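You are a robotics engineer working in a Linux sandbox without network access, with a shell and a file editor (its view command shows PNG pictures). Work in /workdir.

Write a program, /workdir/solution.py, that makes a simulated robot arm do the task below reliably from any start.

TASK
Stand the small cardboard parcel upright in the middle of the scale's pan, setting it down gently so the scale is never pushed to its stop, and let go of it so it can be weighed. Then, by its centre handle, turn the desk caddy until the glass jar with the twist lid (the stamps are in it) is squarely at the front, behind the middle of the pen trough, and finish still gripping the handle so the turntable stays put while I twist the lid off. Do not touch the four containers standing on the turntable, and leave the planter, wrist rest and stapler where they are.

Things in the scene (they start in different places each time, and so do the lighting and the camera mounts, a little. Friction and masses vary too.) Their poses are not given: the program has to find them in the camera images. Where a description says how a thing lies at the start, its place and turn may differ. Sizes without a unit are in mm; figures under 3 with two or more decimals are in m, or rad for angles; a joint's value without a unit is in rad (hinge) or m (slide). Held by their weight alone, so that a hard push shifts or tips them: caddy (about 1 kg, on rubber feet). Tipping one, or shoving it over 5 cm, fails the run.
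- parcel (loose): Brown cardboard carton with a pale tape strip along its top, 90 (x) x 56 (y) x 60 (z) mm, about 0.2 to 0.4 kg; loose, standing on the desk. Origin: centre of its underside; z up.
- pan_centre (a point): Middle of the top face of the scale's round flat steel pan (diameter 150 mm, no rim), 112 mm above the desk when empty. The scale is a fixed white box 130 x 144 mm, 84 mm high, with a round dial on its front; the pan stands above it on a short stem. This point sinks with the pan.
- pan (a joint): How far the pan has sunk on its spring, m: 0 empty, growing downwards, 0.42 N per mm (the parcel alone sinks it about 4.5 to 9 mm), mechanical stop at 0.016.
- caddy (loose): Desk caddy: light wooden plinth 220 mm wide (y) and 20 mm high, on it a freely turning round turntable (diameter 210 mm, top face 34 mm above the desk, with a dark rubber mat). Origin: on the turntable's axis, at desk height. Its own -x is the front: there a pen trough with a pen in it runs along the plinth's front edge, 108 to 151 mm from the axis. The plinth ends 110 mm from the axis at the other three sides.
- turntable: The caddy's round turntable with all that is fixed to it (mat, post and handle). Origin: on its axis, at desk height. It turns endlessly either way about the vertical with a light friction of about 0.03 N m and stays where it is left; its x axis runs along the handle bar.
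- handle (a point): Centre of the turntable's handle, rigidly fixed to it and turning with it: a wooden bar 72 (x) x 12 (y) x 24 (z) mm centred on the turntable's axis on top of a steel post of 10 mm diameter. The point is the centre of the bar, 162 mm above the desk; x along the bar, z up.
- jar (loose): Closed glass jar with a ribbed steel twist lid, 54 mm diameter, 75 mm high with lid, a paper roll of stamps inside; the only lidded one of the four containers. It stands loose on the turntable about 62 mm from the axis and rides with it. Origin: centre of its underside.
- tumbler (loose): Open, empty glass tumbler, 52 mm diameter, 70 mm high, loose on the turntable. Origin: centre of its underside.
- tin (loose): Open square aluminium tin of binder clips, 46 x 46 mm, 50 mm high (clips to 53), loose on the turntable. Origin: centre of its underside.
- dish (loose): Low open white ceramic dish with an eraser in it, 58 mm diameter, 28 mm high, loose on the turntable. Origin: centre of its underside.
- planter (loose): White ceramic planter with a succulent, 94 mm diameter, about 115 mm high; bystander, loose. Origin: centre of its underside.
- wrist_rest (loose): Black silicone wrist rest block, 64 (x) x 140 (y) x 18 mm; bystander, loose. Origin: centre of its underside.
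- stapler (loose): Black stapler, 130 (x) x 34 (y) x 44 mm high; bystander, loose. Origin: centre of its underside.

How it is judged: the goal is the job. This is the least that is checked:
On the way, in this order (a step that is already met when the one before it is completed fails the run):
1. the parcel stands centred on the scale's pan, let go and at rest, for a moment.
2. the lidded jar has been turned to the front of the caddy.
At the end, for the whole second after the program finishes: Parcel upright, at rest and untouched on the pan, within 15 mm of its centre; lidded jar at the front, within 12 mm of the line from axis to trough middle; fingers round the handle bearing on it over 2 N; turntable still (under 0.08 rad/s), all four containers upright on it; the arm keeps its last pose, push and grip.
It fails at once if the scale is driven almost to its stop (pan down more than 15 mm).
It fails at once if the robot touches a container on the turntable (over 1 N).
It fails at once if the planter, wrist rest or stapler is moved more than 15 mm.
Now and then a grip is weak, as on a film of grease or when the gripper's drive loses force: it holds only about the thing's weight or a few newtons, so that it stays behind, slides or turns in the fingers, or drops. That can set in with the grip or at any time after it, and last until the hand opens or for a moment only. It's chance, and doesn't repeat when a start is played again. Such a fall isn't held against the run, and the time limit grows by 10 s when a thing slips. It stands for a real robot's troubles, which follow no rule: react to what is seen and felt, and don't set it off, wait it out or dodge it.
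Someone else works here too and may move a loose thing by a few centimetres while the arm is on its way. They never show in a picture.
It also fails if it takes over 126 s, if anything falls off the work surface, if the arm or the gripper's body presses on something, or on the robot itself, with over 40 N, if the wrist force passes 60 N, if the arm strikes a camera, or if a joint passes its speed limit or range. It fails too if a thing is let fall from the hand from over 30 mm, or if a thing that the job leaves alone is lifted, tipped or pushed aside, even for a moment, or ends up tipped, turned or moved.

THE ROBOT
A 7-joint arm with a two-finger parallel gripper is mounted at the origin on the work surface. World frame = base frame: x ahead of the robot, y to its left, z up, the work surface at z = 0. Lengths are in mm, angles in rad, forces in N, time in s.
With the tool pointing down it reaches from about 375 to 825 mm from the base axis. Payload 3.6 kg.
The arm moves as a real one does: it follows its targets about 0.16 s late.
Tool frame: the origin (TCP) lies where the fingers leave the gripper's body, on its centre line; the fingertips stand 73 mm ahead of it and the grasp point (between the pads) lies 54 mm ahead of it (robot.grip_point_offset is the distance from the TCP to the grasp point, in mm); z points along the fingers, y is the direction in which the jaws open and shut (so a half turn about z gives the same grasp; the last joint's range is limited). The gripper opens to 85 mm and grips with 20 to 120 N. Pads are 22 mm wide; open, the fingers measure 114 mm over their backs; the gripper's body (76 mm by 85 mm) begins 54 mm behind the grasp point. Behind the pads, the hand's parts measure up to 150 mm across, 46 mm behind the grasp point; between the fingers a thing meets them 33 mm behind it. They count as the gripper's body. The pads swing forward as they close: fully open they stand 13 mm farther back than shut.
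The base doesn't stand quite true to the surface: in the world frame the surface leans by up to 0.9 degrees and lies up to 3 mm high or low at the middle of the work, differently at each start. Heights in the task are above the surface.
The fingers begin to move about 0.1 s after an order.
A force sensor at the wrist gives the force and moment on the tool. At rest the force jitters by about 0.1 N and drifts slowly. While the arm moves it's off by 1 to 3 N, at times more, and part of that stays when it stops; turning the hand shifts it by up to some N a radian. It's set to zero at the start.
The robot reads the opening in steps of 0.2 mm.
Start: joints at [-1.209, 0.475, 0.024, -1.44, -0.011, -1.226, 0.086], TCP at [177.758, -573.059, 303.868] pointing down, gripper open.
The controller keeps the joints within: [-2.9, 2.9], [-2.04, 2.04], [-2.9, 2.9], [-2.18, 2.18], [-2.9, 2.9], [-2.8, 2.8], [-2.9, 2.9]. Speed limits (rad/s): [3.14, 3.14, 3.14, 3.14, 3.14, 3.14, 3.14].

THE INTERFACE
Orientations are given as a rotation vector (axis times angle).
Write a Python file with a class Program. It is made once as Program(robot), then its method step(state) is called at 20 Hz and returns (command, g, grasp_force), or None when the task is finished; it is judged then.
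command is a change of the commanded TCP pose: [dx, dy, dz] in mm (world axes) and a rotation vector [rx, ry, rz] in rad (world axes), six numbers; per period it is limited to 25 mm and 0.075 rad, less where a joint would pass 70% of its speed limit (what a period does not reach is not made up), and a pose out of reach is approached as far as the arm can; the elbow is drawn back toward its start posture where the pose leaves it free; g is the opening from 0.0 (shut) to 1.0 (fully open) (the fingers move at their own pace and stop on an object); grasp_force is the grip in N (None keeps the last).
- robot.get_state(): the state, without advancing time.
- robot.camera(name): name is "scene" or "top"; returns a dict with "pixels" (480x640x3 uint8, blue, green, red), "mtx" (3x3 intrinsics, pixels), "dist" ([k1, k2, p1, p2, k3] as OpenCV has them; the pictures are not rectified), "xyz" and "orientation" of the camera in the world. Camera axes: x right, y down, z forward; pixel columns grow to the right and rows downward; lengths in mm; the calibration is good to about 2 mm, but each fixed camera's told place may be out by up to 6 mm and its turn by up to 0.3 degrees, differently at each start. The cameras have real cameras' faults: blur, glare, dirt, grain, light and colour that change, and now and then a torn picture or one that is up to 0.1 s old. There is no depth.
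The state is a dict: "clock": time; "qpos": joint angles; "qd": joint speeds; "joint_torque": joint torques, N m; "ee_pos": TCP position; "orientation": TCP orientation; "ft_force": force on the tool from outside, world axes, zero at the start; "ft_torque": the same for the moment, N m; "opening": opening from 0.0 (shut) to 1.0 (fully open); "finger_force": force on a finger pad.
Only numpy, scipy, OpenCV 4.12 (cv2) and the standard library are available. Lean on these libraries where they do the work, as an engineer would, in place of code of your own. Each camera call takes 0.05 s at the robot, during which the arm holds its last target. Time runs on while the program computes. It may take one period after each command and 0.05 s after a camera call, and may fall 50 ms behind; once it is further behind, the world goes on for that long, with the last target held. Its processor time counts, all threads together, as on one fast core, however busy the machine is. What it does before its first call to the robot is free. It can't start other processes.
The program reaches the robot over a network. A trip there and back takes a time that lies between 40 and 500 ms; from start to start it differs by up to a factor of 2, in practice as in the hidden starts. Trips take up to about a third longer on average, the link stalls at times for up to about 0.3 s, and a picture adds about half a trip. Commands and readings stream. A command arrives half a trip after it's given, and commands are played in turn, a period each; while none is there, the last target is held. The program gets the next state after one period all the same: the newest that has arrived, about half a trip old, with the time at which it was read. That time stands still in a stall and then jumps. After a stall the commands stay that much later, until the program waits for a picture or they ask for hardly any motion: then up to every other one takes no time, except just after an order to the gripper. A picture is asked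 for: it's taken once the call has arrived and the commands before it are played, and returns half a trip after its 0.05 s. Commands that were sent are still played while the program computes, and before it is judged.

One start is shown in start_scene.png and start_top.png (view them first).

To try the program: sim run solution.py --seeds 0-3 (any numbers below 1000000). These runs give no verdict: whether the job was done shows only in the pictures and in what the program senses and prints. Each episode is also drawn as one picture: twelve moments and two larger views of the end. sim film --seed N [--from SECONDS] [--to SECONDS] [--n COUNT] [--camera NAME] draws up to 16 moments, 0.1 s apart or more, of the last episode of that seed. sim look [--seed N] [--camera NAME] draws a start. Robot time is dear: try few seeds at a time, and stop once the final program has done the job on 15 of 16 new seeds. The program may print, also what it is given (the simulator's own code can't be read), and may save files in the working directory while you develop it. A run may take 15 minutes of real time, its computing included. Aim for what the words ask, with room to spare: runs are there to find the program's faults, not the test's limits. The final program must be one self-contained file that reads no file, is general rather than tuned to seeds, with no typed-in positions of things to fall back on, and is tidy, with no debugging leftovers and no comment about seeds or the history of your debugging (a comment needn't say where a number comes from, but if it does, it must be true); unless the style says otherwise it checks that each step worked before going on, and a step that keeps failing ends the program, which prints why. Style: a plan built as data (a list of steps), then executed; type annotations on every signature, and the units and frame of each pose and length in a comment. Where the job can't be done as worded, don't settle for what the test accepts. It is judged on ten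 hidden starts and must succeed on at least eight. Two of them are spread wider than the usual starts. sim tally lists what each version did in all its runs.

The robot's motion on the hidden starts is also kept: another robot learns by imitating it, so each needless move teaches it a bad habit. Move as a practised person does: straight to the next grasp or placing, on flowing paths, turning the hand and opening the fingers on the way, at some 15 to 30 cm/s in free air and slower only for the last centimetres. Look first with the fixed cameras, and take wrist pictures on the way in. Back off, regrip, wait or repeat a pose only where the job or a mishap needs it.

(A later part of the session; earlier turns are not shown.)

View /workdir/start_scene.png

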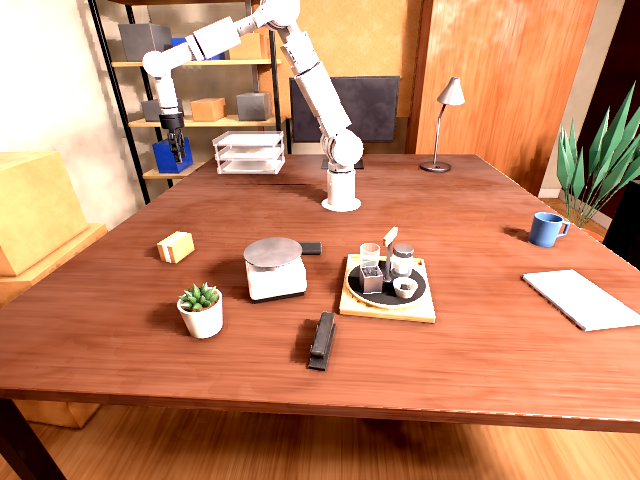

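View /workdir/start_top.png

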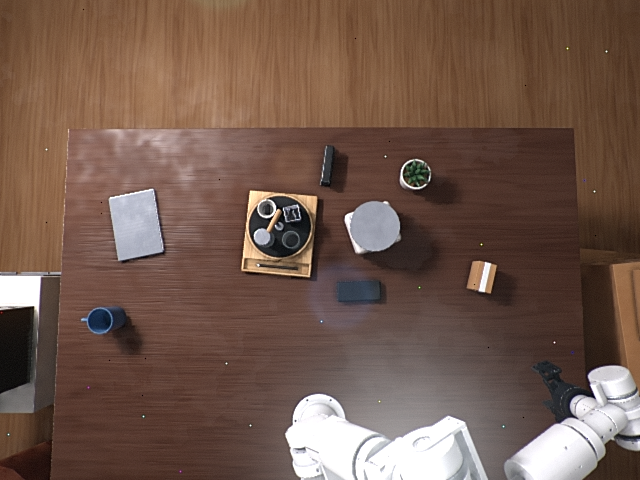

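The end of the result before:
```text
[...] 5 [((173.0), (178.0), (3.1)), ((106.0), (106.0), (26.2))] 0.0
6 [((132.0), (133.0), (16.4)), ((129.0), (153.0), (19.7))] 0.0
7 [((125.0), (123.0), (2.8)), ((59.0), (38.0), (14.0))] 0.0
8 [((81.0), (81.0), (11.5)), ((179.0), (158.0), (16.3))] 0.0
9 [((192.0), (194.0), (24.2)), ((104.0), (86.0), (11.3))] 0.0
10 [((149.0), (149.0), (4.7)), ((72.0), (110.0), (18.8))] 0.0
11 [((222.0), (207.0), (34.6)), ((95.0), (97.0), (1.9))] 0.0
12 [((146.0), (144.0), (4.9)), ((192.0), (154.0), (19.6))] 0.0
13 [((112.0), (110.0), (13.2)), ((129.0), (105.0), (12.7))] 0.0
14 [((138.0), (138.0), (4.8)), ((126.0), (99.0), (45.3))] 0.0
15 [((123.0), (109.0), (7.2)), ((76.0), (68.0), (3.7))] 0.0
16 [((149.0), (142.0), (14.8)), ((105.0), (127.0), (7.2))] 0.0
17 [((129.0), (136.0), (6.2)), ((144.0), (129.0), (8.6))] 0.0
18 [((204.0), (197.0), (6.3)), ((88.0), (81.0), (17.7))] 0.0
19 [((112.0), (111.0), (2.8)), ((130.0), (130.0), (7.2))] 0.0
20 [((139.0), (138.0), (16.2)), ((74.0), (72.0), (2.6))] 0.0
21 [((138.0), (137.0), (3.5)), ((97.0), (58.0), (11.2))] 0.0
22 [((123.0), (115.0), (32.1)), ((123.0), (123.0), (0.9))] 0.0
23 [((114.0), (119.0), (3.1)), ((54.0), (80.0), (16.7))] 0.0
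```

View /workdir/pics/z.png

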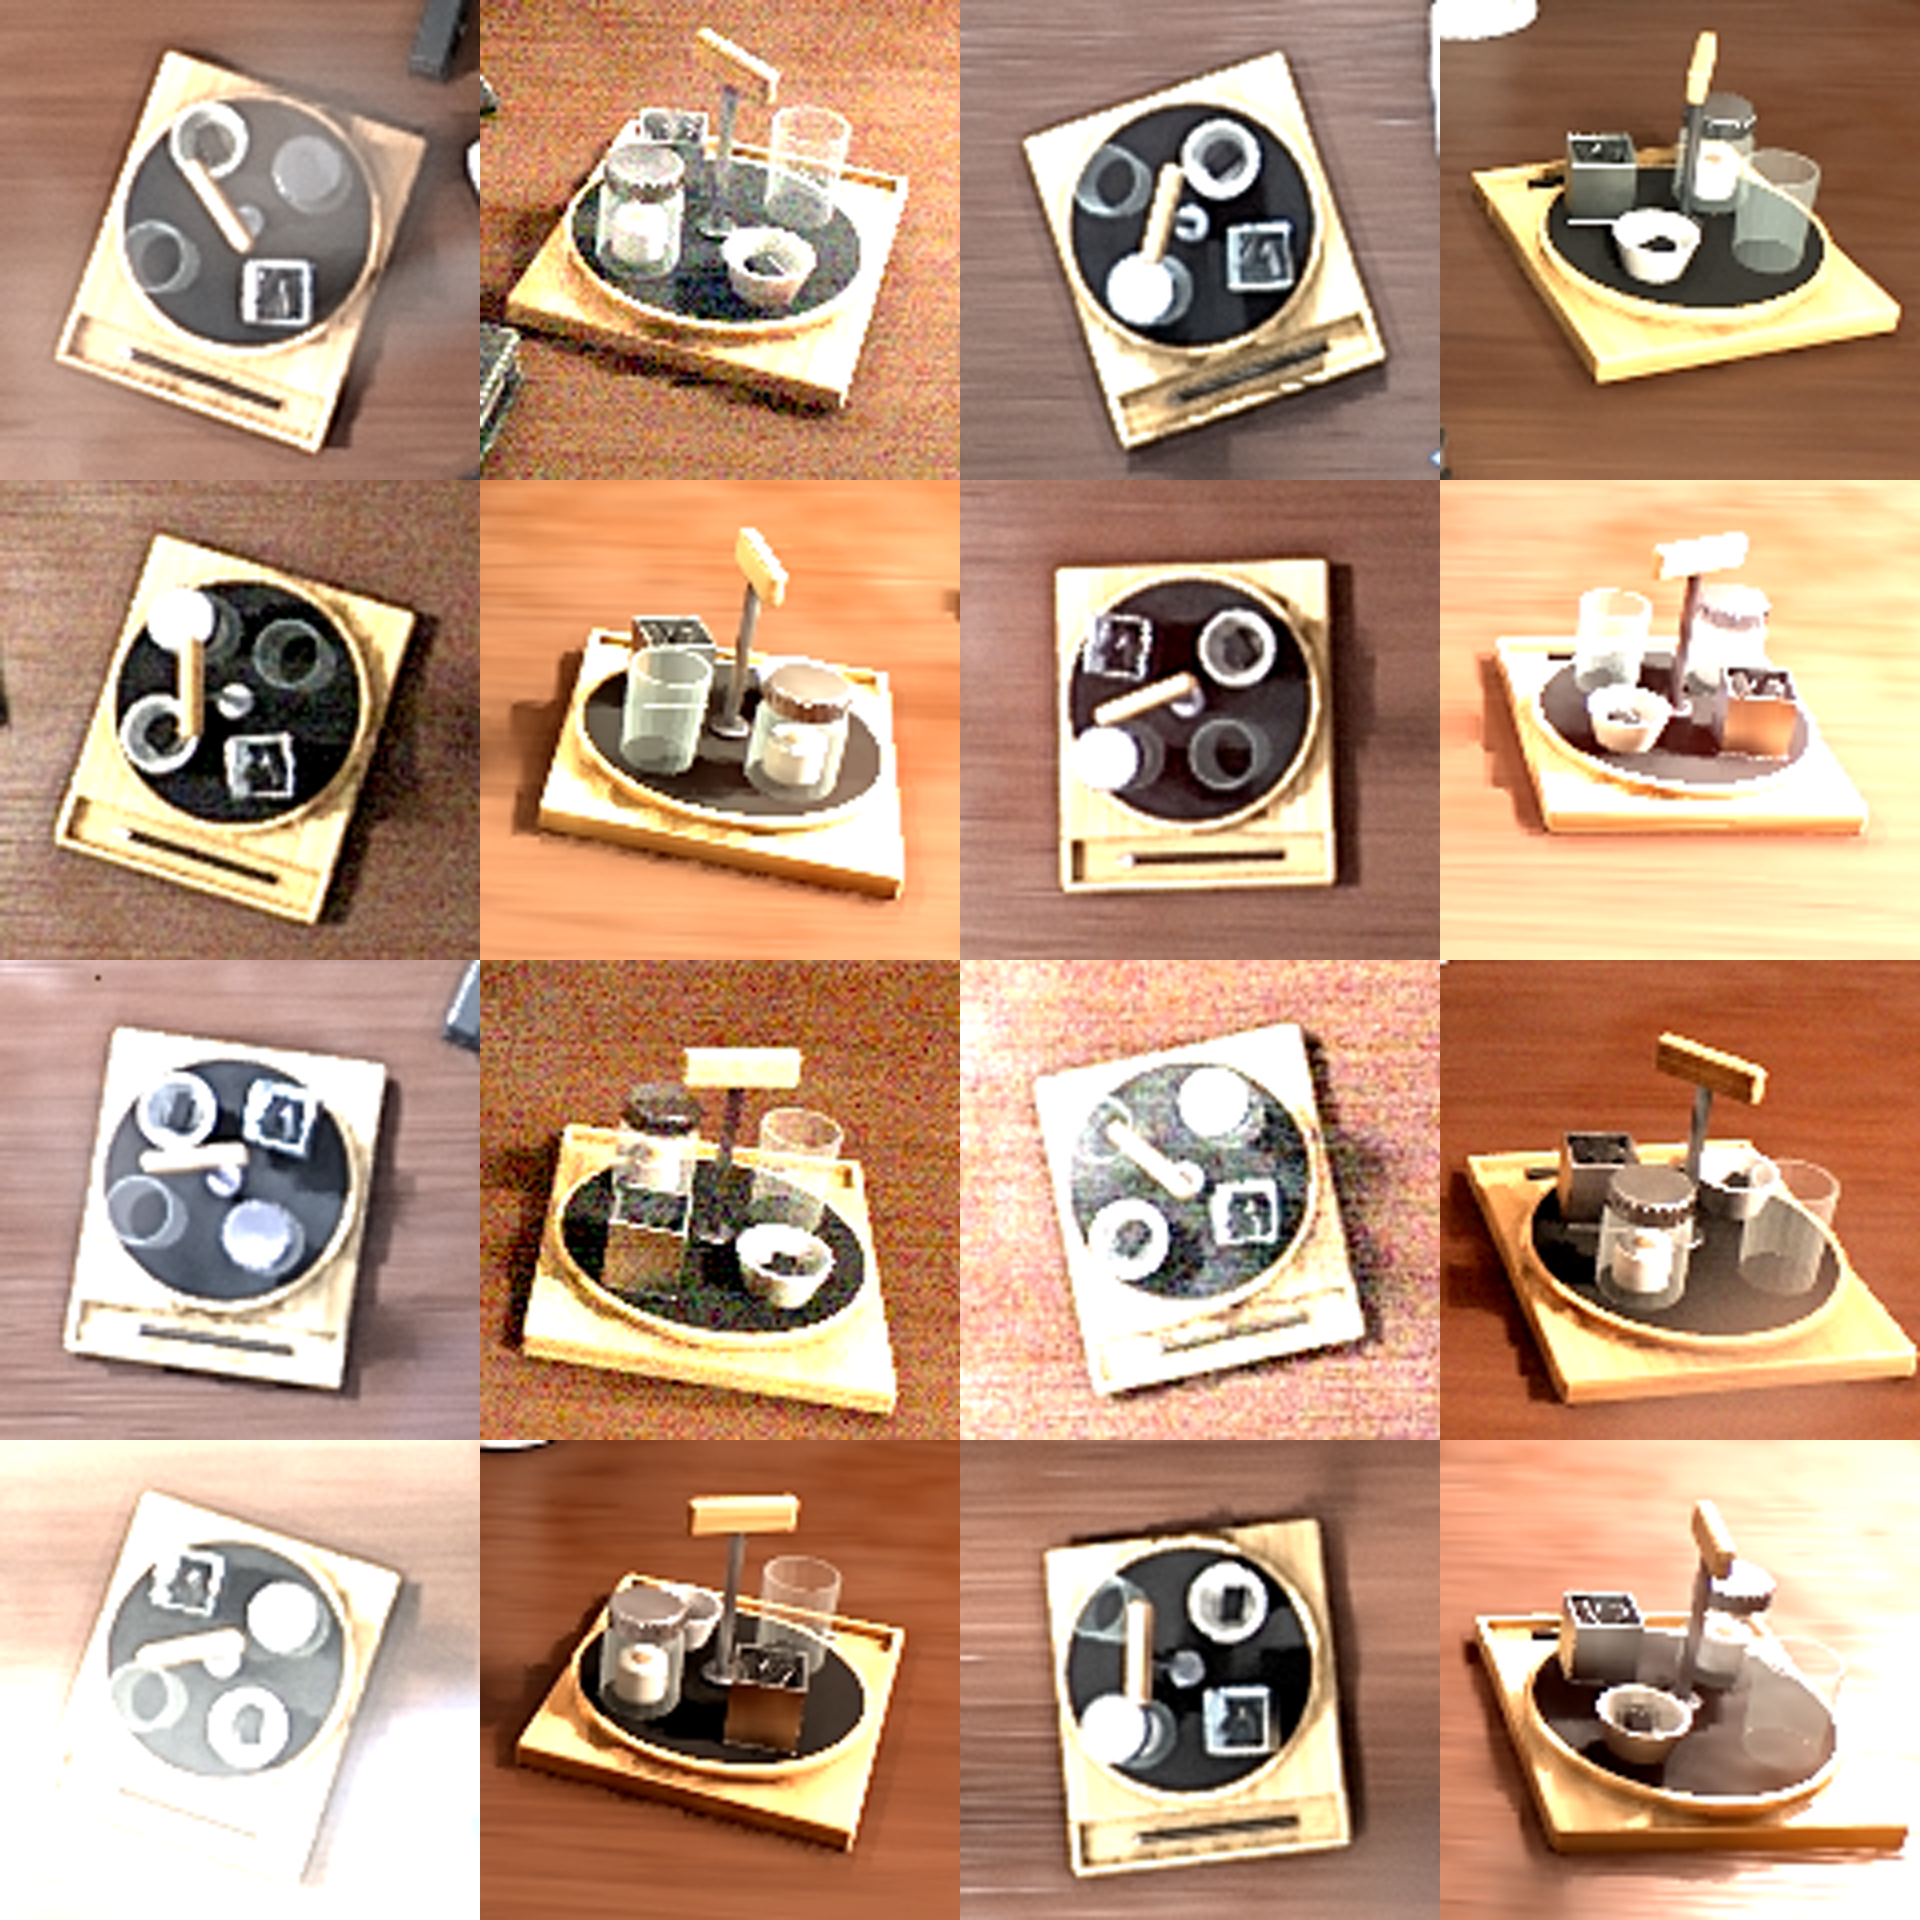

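```bash
cd /workdir; cat > zoom2.py <<'E'
import pickle,cv2,numpy as np
from scipy.spatial.transform import Rotation as R
def proj(c,P):
    r=R.from_rotvec(c['orientation']).inv()
    return cv2.projectPoints(np.array(P,float).reshape(-1,3),r.as_rotvec(),-r.apply(c['xyz']),c['mtx'],c['dist'])[0].reshape(-1,2)
rows=[]
for s in (1,10,19,23):
    d=pickle.load(open(f'data/s{s}.pkl','rb'));r=[]
    for n,P in (('top',[0,0,0]),('scene',[0,0,80]),('top',d['st']['ee_pos']),('scene',d['st']['ee_pos'])):
        c=d[n][0];u=proj(c,P)[0];x,y=u.round().astype(int)
        im=cv2.copyMakeBorder(c['pixels'],40,40,40,40,0)
        im=cv2.resize(im[y:y+80,x:x+80],None,fx=6,fy=6,interpolation=cv2.INTER_CUBIC)
        a=np.linspace(0,6.28,24)
        pts=np.c_[75*np.cos(a),75*np.sin(a),0*a] if P[0]==0 else np.array([P,P+R.from_rotvec(d['st']['orientation']).apply([0,42,60]),P+R.from_rotvec(d['st']['orientation']).apply([0,-42,60])])
        for q in proj(c,pts): cv2.circle(im,tuple(((q-[x-40,y-40]+.5)*6).astype(int).tolist()),2,(0,255,0),-1)
        r.append(im)
    rows.append(np.hstack(r))
cv2.imwrite('pics/z.png',np.vstack(rows))
C={1:((345,150),(285,145)),22:((370,155),(275,145)),4:((380,180),(260,140)),19:((385,160),(245,150))}
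rows=[]
for s,(a,b) in C.items():
    d=pickle.load(open(f'data/s{s}.pkl','rb'));r=[]
    for n,(x,y),o in (('top',a,80),('scene',b,120)):
        y+=o
        r.append(cv2.resize(d[n][0]['pixels'][y-45:y+45,x-90:x+90],None,fx=5,fy=5,interpolation=cv2.INTER_CUBIC))
    rows.append(np.hstack(r))
cv2.imwrite('pics/z2.png',np.vstack(rows))
E
python3 zoom2.py
```

View /workdir/pics/z.png

View /workdir/pics/z2.png

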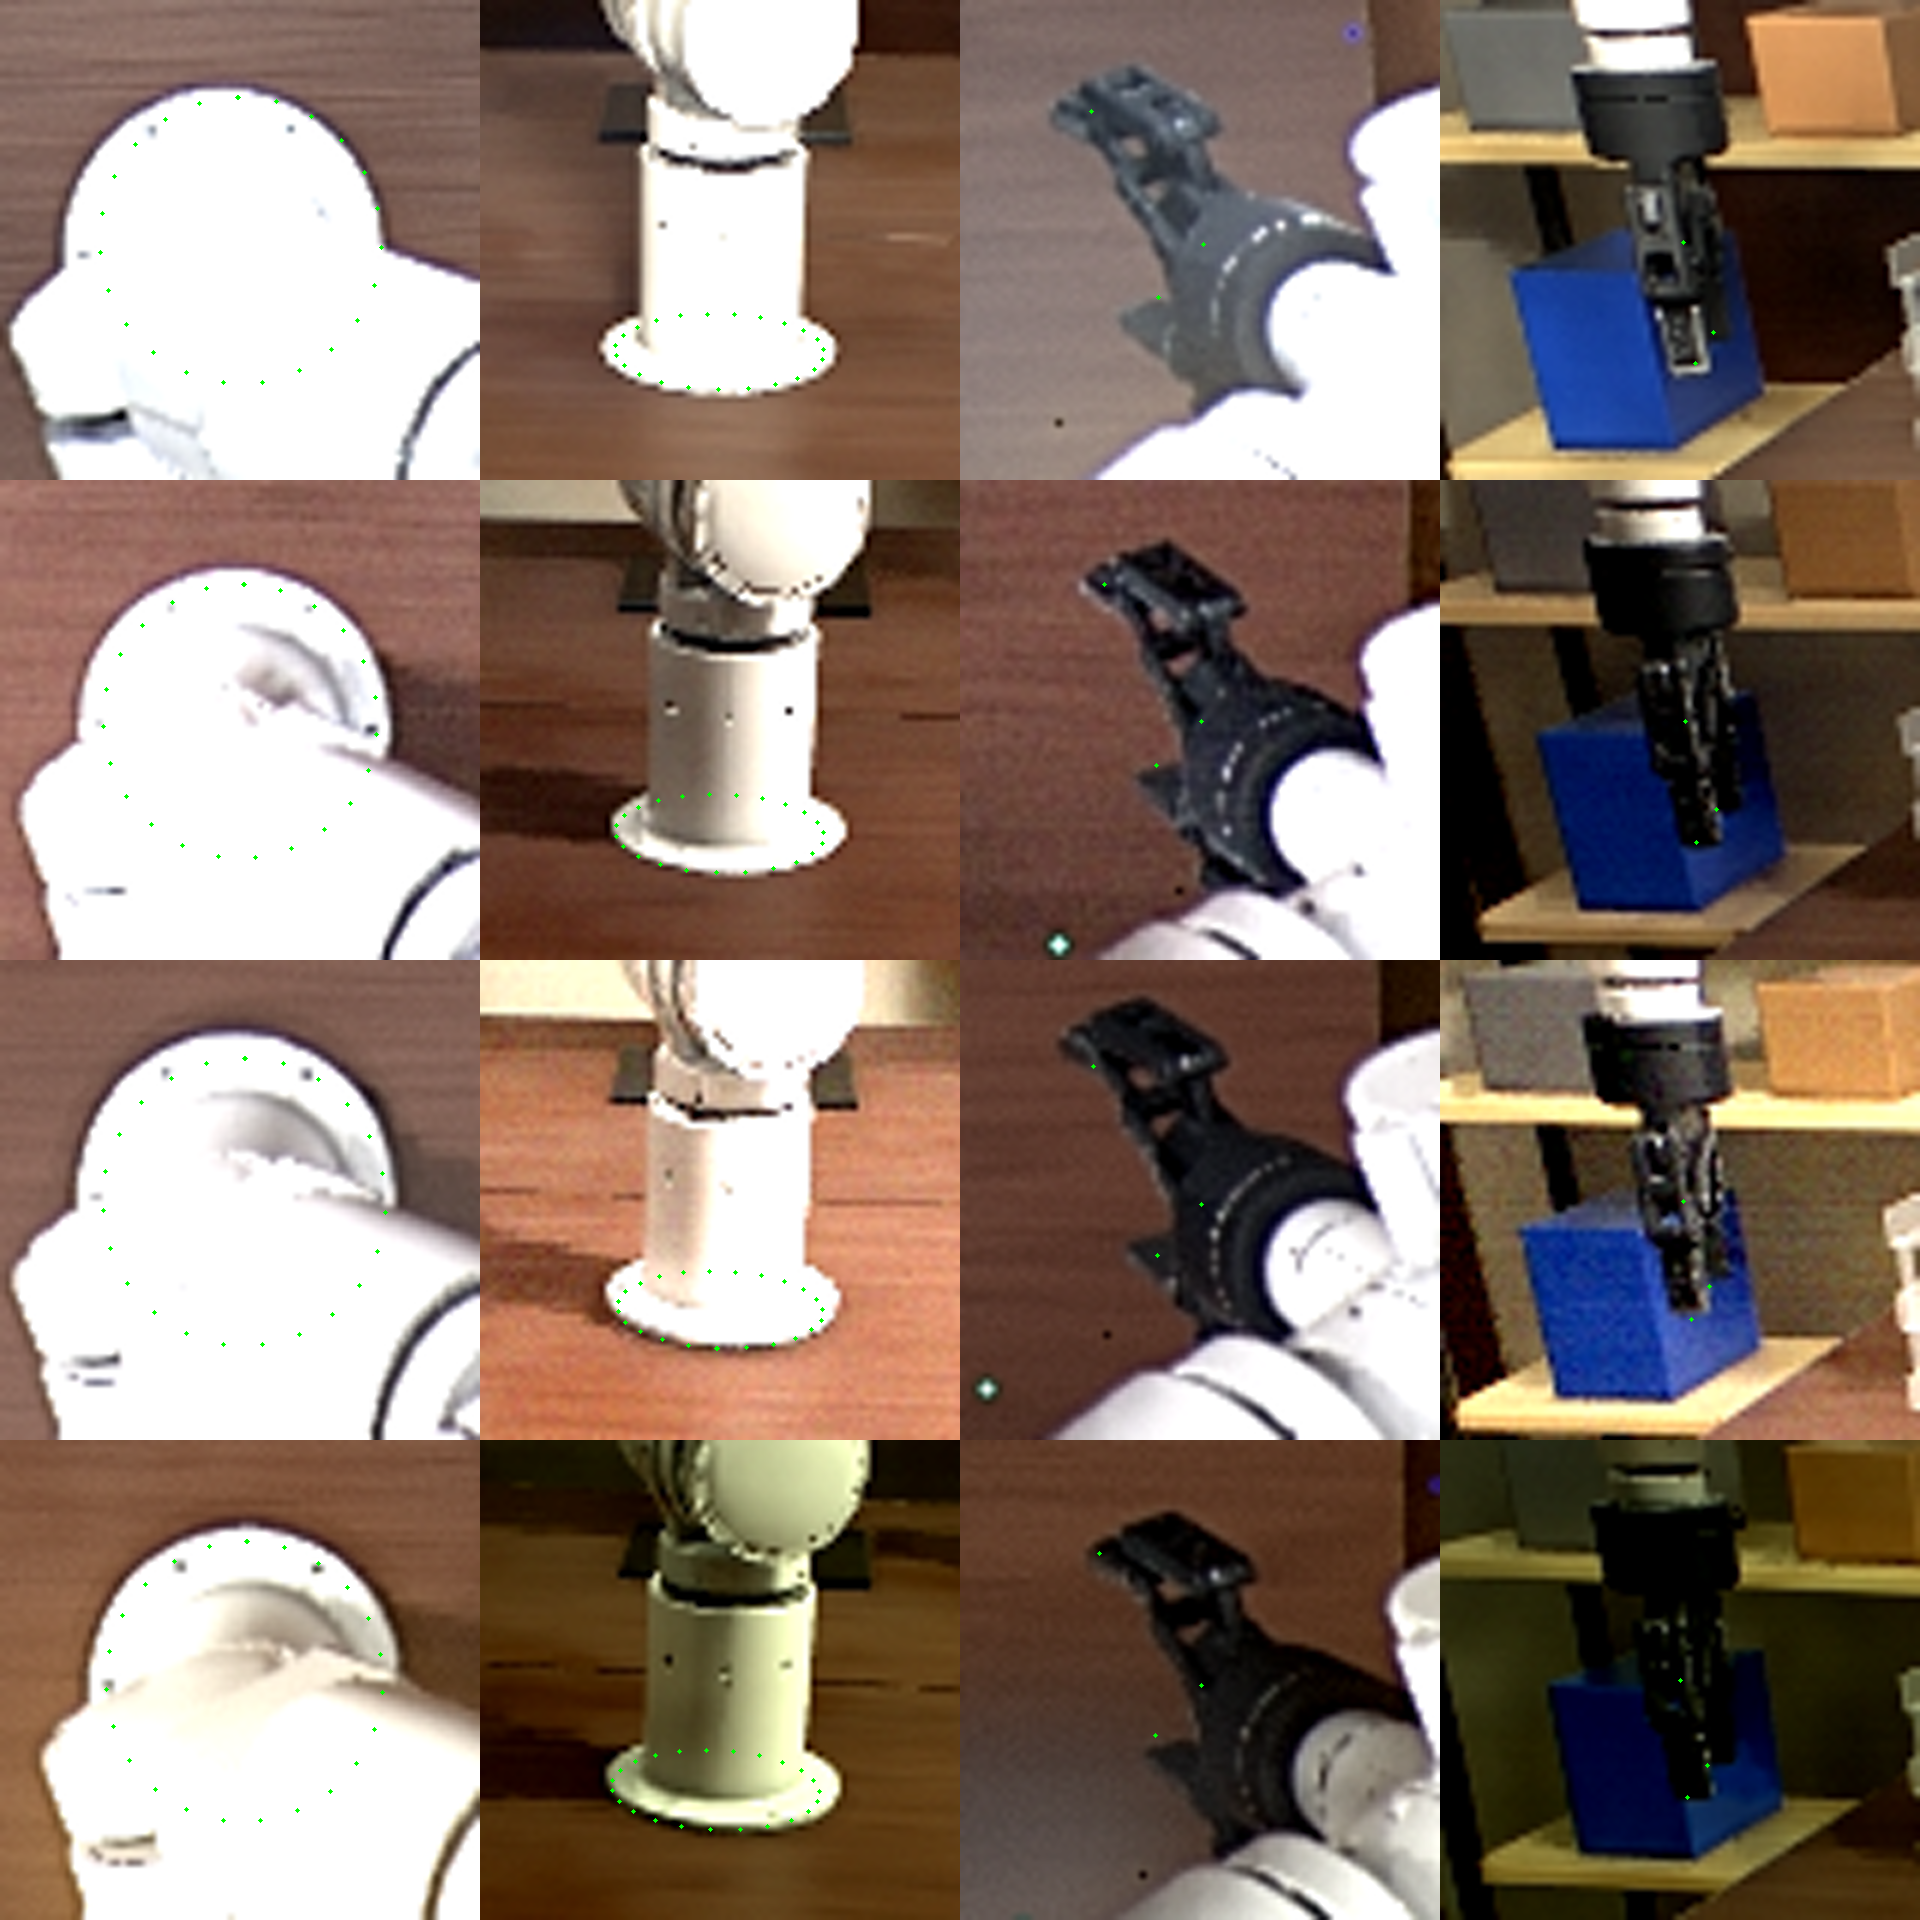

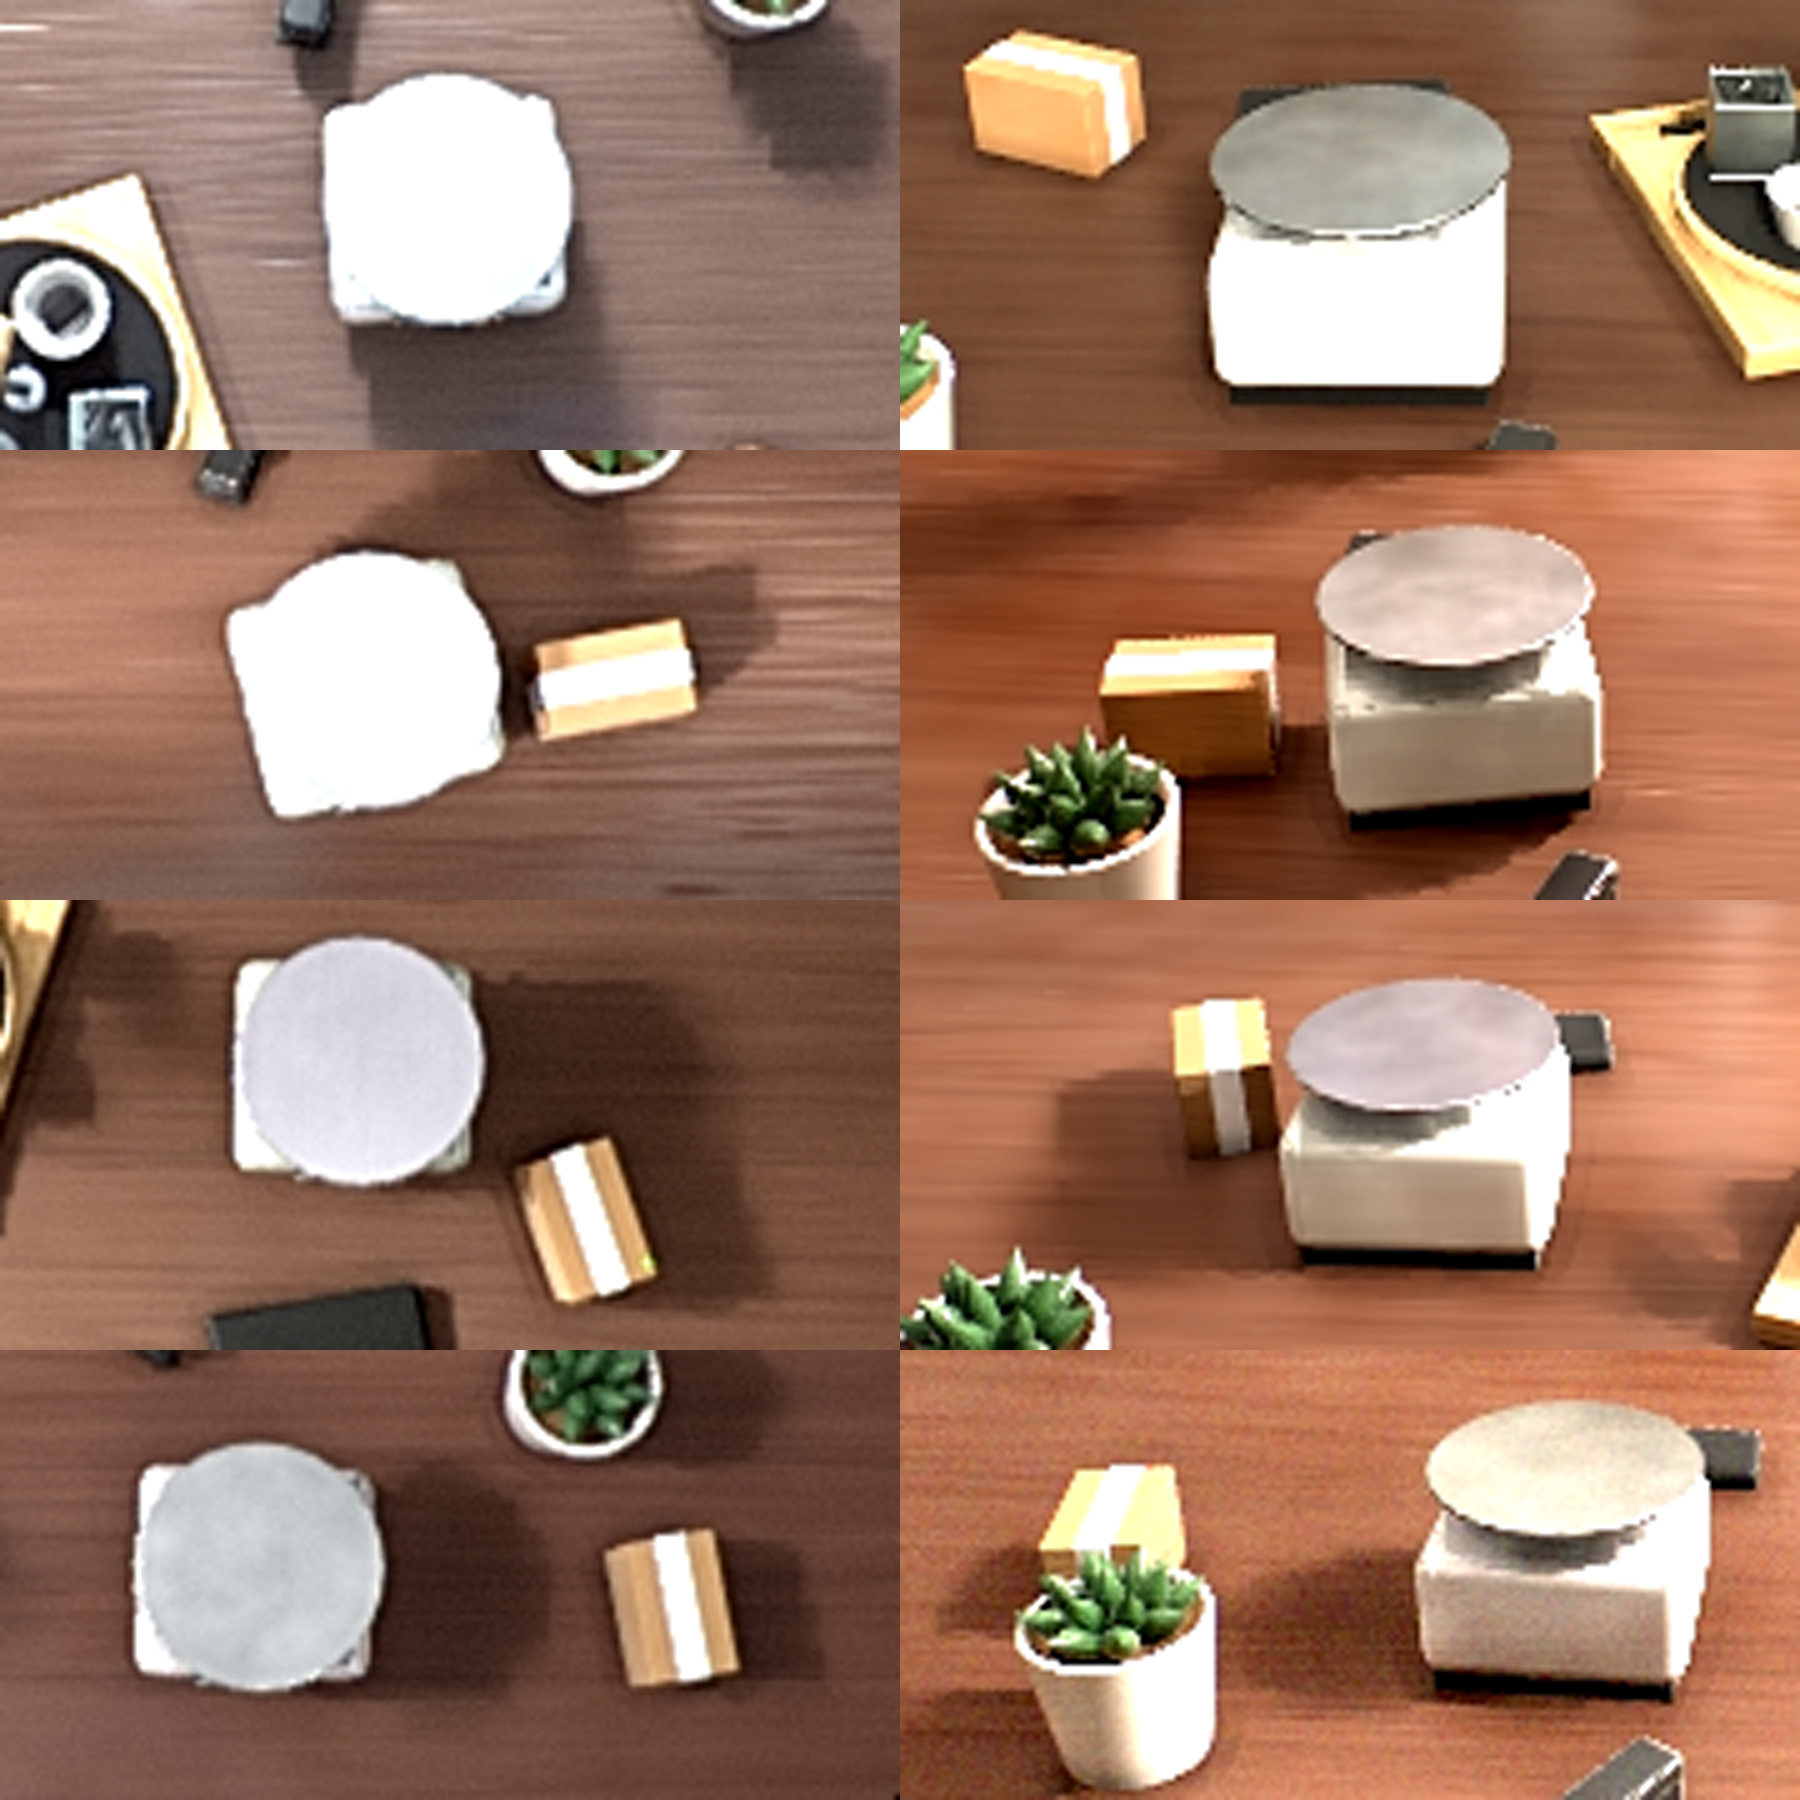

